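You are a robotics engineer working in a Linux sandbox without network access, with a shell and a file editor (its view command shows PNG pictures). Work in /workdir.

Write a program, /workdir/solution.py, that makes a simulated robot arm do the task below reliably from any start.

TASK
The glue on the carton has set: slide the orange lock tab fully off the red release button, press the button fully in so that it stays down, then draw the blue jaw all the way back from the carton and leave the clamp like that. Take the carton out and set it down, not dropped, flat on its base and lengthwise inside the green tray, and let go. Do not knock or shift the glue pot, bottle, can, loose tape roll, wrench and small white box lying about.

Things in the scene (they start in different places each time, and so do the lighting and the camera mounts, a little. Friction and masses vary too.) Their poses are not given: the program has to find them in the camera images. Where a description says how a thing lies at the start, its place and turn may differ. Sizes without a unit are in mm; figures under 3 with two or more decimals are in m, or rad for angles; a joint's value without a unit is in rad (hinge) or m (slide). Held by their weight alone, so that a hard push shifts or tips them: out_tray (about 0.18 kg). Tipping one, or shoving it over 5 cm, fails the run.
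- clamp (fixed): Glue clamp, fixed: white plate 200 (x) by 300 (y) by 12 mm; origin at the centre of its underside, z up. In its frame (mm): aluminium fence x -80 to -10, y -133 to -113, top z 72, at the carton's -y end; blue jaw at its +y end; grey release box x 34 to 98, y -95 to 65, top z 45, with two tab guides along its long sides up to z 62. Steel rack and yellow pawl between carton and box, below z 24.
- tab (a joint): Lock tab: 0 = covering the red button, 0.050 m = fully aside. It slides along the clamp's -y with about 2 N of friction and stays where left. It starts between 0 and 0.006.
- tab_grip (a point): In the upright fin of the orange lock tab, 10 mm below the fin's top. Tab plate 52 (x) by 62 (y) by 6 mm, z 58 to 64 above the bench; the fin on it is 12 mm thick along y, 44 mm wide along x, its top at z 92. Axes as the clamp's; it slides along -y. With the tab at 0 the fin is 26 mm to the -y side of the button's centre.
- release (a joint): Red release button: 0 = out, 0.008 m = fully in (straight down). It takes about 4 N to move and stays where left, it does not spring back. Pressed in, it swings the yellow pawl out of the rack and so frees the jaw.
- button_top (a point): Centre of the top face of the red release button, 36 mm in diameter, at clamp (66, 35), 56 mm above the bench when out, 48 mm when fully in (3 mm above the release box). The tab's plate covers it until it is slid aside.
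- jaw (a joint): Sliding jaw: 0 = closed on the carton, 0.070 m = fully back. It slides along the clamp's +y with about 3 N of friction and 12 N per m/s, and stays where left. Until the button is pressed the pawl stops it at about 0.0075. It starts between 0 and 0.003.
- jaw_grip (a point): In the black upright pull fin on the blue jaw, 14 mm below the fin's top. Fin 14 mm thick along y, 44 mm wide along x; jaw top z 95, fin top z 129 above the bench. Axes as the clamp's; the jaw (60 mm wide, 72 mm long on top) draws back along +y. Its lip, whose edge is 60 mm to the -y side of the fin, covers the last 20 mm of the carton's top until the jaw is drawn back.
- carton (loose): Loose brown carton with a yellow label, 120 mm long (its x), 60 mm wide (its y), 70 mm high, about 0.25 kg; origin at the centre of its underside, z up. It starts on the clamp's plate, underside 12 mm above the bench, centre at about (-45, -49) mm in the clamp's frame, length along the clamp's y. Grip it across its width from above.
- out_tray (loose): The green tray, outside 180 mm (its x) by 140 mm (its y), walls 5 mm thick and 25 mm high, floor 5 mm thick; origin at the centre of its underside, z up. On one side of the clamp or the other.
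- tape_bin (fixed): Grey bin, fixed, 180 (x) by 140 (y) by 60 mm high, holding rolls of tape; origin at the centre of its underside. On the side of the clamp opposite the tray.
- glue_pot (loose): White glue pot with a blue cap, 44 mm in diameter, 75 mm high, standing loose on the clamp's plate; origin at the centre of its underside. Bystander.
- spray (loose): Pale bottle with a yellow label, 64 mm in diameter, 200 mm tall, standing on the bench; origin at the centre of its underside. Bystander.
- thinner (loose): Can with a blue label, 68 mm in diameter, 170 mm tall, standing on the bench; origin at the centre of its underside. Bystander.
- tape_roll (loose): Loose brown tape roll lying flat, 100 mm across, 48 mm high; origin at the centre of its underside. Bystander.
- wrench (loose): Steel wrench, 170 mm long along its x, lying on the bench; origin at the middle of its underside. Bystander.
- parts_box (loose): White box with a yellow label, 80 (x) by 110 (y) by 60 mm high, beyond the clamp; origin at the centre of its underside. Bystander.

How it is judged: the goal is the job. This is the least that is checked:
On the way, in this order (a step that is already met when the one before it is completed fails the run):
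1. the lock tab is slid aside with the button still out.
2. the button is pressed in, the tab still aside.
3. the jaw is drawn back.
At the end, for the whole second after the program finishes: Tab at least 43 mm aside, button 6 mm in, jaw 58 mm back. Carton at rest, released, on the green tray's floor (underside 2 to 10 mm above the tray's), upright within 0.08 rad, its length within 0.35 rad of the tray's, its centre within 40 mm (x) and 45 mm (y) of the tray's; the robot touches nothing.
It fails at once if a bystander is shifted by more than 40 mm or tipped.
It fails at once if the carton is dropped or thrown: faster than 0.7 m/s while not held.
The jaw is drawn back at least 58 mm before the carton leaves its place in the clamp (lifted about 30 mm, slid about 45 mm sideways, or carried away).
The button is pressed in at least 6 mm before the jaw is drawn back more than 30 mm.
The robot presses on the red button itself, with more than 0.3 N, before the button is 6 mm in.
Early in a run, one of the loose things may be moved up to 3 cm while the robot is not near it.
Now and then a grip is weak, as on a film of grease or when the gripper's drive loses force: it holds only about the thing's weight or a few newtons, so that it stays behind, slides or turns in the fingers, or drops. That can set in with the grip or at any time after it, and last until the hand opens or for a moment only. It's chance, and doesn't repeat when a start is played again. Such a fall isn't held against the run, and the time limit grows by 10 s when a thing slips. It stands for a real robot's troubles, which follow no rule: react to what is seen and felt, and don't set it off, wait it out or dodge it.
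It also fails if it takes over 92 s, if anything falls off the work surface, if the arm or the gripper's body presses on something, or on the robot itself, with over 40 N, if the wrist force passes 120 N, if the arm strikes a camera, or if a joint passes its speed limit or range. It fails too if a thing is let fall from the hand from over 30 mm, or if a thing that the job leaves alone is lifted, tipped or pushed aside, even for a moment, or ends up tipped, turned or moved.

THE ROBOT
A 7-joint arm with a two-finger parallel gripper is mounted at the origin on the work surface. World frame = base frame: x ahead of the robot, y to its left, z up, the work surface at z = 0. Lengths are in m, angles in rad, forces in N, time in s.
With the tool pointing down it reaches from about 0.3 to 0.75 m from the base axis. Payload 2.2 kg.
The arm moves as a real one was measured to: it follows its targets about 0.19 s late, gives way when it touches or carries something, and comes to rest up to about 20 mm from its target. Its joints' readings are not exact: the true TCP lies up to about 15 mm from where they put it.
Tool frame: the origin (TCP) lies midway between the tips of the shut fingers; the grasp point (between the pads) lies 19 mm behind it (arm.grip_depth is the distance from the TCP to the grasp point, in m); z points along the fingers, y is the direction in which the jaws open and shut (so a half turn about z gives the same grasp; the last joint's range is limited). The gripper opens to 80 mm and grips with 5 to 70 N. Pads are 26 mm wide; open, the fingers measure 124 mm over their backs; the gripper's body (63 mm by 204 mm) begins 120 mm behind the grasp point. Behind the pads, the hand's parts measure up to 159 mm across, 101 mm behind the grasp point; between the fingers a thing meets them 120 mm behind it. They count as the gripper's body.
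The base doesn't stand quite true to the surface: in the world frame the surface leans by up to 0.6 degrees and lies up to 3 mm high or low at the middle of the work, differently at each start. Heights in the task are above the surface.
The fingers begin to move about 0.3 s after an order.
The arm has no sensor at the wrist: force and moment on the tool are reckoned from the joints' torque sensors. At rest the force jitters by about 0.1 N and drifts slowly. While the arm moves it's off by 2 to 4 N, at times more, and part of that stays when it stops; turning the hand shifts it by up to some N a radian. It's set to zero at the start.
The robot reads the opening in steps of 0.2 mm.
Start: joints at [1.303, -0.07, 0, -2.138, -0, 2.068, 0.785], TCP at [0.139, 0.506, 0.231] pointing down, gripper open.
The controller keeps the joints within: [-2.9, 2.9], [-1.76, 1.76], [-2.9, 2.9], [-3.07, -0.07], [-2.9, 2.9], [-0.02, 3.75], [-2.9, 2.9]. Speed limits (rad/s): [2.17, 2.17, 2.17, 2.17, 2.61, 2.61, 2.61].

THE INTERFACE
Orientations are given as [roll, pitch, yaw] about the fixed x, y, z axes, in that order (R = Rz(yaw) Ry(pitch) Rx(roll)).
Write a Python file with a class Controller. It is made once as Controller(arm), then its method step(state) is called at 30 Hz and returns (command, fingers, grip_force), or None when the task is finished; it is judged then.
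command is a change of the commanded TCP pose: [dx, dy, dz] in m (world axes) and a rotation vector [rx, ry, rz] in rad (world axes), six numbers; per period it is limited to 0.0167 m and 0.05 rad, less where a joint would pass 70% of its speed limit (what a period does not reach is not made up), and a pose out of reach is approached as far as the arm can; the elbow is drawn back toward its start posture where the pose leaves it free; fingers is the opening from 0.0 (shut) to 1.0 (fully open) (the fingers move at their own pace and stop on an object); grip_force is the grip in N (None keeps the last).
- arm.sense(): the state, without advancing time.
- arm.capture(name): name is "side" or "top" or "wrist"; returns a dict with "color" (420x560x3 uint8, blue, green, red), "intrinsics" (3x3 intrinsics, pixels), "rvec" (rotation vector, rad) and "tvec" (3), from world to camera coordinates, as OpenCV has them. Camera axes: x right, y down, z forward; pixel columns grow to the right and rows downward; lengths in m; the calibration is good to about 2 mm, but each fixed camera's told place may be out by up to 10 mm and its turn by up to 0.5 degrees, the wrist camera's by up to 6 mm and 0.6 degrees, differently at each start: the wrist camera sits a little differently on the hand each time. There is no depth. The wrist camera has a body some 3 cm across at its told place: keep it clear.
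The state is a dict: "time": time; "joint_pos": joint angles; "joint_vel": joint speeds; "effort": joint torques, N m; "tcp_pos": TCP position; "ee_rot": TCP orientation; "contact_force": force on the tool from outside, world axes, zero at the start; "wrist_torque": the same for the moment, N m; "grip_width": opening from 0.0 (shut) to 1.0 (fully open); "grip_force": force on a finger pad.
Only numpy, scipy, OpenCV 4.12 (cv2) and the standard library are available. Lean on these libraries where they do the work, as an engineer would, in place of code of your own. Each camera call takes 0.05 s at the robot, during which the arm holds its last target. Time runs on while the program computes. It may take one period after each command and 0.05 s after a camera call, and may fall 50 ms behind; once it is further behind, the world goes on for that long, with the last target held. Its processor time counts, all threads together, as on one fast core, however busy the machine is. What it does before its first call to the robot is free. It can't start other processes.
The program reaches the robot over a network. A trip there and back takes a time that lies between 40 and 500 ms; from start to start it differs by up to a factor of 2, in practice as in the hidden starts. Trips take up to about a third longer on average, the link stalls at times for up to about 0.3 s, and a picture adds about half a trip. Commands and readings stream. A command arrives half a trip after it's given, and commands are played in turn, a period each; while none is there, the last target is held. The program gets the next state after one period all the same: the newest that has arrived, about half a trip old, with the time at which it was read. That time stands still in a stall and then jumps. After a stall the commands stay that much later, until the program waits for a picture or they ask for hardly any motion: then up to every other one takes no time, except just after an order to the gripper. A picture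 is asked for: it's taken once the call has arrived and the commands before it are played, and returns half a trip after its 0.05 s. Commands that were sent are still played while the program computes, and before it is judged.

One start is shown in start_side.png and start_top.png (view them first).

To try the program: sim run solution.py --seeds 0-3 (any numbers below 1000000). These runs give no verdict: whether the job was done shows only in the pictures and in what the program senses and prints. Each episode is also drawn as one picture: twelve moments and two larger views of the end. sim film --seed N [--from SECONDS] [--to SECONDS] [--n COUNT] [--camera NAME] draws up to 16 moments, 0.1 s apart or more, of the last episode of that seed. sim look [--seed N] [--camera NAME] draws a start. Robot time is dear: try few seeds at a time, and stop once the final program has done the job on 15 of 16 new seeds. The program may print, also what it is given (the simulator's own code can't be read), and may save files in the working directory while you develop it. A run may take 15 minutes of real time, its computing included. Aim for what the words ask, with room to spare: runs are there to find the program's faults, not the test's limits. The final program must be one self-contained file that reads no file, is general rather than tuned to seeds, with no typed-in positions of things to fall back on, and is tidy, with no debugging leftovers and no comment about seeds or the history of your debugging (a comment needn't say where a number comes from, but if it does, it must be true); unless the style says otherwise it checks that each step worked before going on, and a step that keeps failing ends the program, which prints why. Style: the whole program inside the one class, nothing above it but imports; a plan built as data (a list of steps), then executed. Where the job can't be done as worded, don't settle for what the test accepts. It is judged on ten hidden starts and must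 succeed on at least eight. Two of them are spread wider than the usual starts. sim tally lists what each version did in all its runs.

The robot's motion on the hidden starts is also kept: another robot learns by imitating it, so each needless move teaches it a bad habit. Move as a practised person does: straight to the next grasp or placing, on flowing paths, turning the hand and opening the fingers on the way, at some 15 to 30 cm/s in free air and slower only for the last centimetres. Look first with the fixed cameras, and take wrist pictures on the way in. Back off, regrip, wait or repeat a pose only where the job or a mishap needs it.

View /workdir/start_side.png

View /workdir/start_top.png

```bash
cd /workdir; ls -la; sim --help; nproc; python3 -V; python3 -c "import numpy,scipy,cv2;print(numpy.__version__,scipy.__version__,cv2.__version__)"
```

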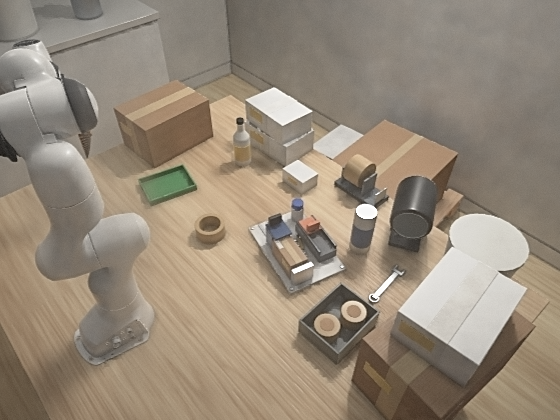

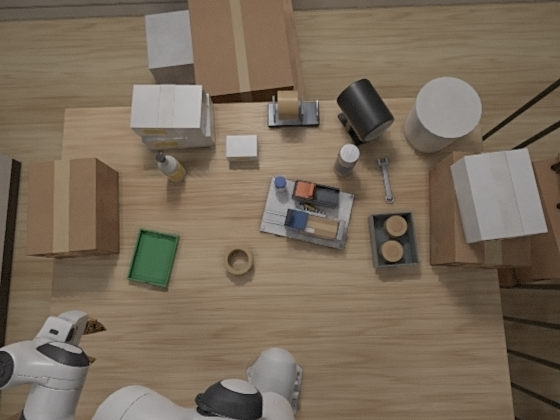

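```text
total 636
drwxr-xr-x  3 agent agent   4096 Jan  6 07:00 .
drwxr-xr-x 23 root  root    4096 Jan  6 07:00 ..
drwxr-xr-x  2 agent agent   4096 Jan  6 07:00 pics
-rw-r--r--  1 agent agent 337541 Jan  1  1970 start_side.png
-rw-r--r--  1 agent agent 297369 Jan  1  1970 start_top.png
usage: sim [-h] {run,look,film,tally} ...

positional arguments:
  {run,look,film,tally}

options:
  -h, --help            show this help message and exit
4
Python 3.13.15
2.3.5 1.16.1 4.12.0
```

```bash
cd /workdir; for c in run look film tally; do sim $c --help; done; ls pics; sim look --seed 1; sim look --seed 1 --camera wrist; ls pics
```

```text
usage: sim run [-h] [--seeds SEEDS] [--film] program

positional arguments:
  program

options:
  -h, --help     show this help message and exit
  --seeds SEEDS
  --film
usage: sim look [-h] [--seed SEED] [--camera CAMERA]

options:
  -h, --help       show this help message and exit
  --seed SEED
  --camera CAMERA
usage: sim film [-h] [--seed SEED] [--from START] [--to STOP] [--n N]
                [--camera CAMERA]

options:
  -h, --help       show this help message and exit
  --seed SEED
  --from START
  --to STOP
  --n N
  --camera CAMERA
usage: sim tally [-h] [program]

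positional arguments:
  program

options:
  -h, --help  show this help message and exit
picture: /workdir/pics/look_1.png
picture: /workdir/pics/look_2.png
look_1.png
look_2.png
```

View /workdir/pics/look_1.png

View /workdir/pics/look_2.png

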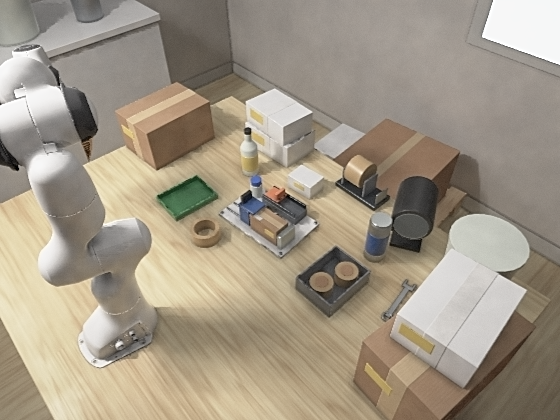

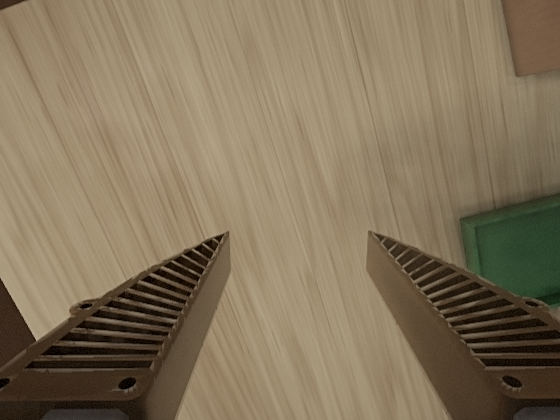

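```bash
cd /workdir; mkdir -p dev data; for s in $(seq 2 13); do p=$(sim look --seed $s --camera top | awk '{print $2}'); cp $p data/looktop_$s.png; done
python3 -c "
import cv2,numpy as np
im=[cv2.imread(f'data/looktop_{s}.png')[60:340,60:500] for s in range(2,14)]
cv2.imwrite('dev/m.png',np.vstack([np.hstack(im[i:i+3]) for i in range(0,12,3)]))"
cat > dev/probe.py <<'E'
import numpy as np, pickle, time, os
class Controller:
    def __init__(s, arm):
        s.arm=arm
        print([a for a in dir(arm) if not a.startswith('_')], arm.grip_depth)
    def step(s, st):
        print(st)
        d={}
        for c in ['top','side','wrist']:
            d[c]=s.arm.capture(c); print(c,{k:v for k,v in d[c].items() if k!='color'}, s.arm.sense()['time'])
        d['st']=st
        n=len([f for f in os.listdir('/workdir/data') if f.startswith('probe')])
        pickle.dump(d,open(f'/workdir/data/probe_{n}_{os.getpid()}.pkl','wb'))
        return None
E
sim run dev/probe.py --seeds 0-1; ls data
```

View /workdir/dev/m.png

```text
seed 0: ran (1.92 s)
  peaks (forces smoothed over 0.04 s; joint_speed as a share of its limit): {'wrist_N': 0.03, 'joint_speed': 0.0}
  printed:
    ['Unreachable', 'capture', 'grip_depth', 'sense'] 0.0189
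    {'time': 0.0, 'joint_pos': array([ 1.30298278e+00, -6.73545001e-02,  3.32851975e-05, -2.13759111e+00,
           -9.25879819e-06,  2.06791588e+00,  7.85032702e-01]), 'joint_vel': array([-0.00344988, -0.00157766, -0.0024943 ,  0.00045496,  0.00197358,
            0.00525084,  0.00050986]), 'effort': array([ -0.06559419, -28.32249765,  -0.09938849,  22.76714188,
             0.56193317,   2.4040146 ,  -0.06873441]), 'tcp_pos': array([0.13889348, 0.50621806, 0.22984458]), 'ee_rot': array([3.14158221e+00, 2.32072518e-03, 1.30298770e+00]), 'contact_force': array([0., 0., 0.]), 'wrist_torque': array([-0.00303321, -0.00196199, -0.00456243]), 'grip_force': 0.0, 'grip_width': 0.9999503105590062}
    top {'intrinsics': array([[397.35149691,   0.        , 279.15112703],
           [  0.        , 397.35149691, 212.2358206 ],
           [  0.        ,   0.        ,   1.        ]]), 'rvec': array([ 2.10911919, -2.13155185,  0.19747347]), 'tvec': array([-0.04650172,  0.55022174,  1.31492558])} 0.1583
    side {'intrinsics': array([[447.58793388,   0.        , 277.80620521],
           [  0.        , 447.58793388, 215.36722008],
           [  0.        ,   0.        ,   1.        ]]), 'rvec': array([ 2.24719523, -0.82605877,  0.33419046]), 'tvec': array([-0.44111261,  0.28538748,  1.29875539])} 0.3667
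    wrist {'intrinsics': array([[332.67562101,   0.        , 284.69790903],
           [  0.        , 332.67562101, 206.00722192],
           [  0.        ,   0.        ,   1.        ]]), 'rvec': array([-2.87856042,  0.38959575,  0.04577501]), 'tvec': array([0.01240029, 0.47948544, 0.54439712])} 0.575
seed 1: ran (1.72 s)
  peaks (forces smoothed over 0.04 s; joint_speed as a share of its limit): {'wrist_N': 0.04, 'joint_speed': 0.0}
  printed:
    ['Unreachable', 'capture', 'grip_depth', 'sense'] 0.0189
    {'time': 0.0, 'joint_pos': array([ 1.30300388e+00, -6.73229745e-02,  3.96055328e-06, -2.13761005e+00,
           -4.76812451e-06,  2.06797239e+00,  7.84991129e-01]), 'joint_vel': array([-0.00304431,  0.00011715,  0.00347188,  0.0036613 ,  0.00235129,
            0.00267199,  0.00151295]), 'effort': array([ -0.24445252, -28.08999198,  -0.2790544 ,  22.85013314,
             0.57945951,   2.43121404,  -0.06887851]), 'tcp_pos': array([0.13889809, 0.5062234 , 0.22982417]), 'ee_rot': array([3.14158822e+00, 2.31468373e-03, 1.30301898e+00]), 'contact_force': array([0., 0., 0.]), 'wrist_torque': array([ 0.00450226, -0.01030095,  0.00304764]), 'grip_force': 0.0, 'grip_width': 0.9999503105590062}
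    top {'intrinsics': array([[397.35149691,   0.        , 279.15112703],
           [  0.        , 397.35149691, 212.2358206 ],
           [  0.        ,   0.        ,   1.        ]]), 'rvec': array([ 2.09830937, -2.14157924,  0.19491077]), 'tvec': array([-0.01964694,  0.54166296,  1.33428343])} 0.1167
    side {'intrinsics': array([[447.58793388,   0.        , 277.80620521],
           [  0.        , 447.58793388, 215.36722008],
           [  0.        ,   0.        ,   1.        ]]), 'rvec': array([ 2.24717137, -0.87451323,  0.31288975]), 'tvec': array([-0.42616544,  0.30665611,  1.30444195])} 0.25
    wrist {'intrinsics': array([[332.67562101,   0.        , 284.69790903],
           [  0.        , 332.67562101, 206.00722192],
           [  0.        ,   0.        ,   1.        ]]), 'rvec': array([-2.87855135,  0.38959396,  0.04577442]), 'tvec': array([0.01239495, 0.47948283, 0.5443969 ])} 0.3917
2 run
looktop_10.png
looktop_11.png
looktop_12.png
looktop_13.png
looktop_2.png
looktop_3.png
looktop_4.png
looktop_5.png
looktop_6.png
looktop_7.png
looktop_8.png
looktop_9.png
probe_0_1552.pkl
probe_1_1551.pkl
```

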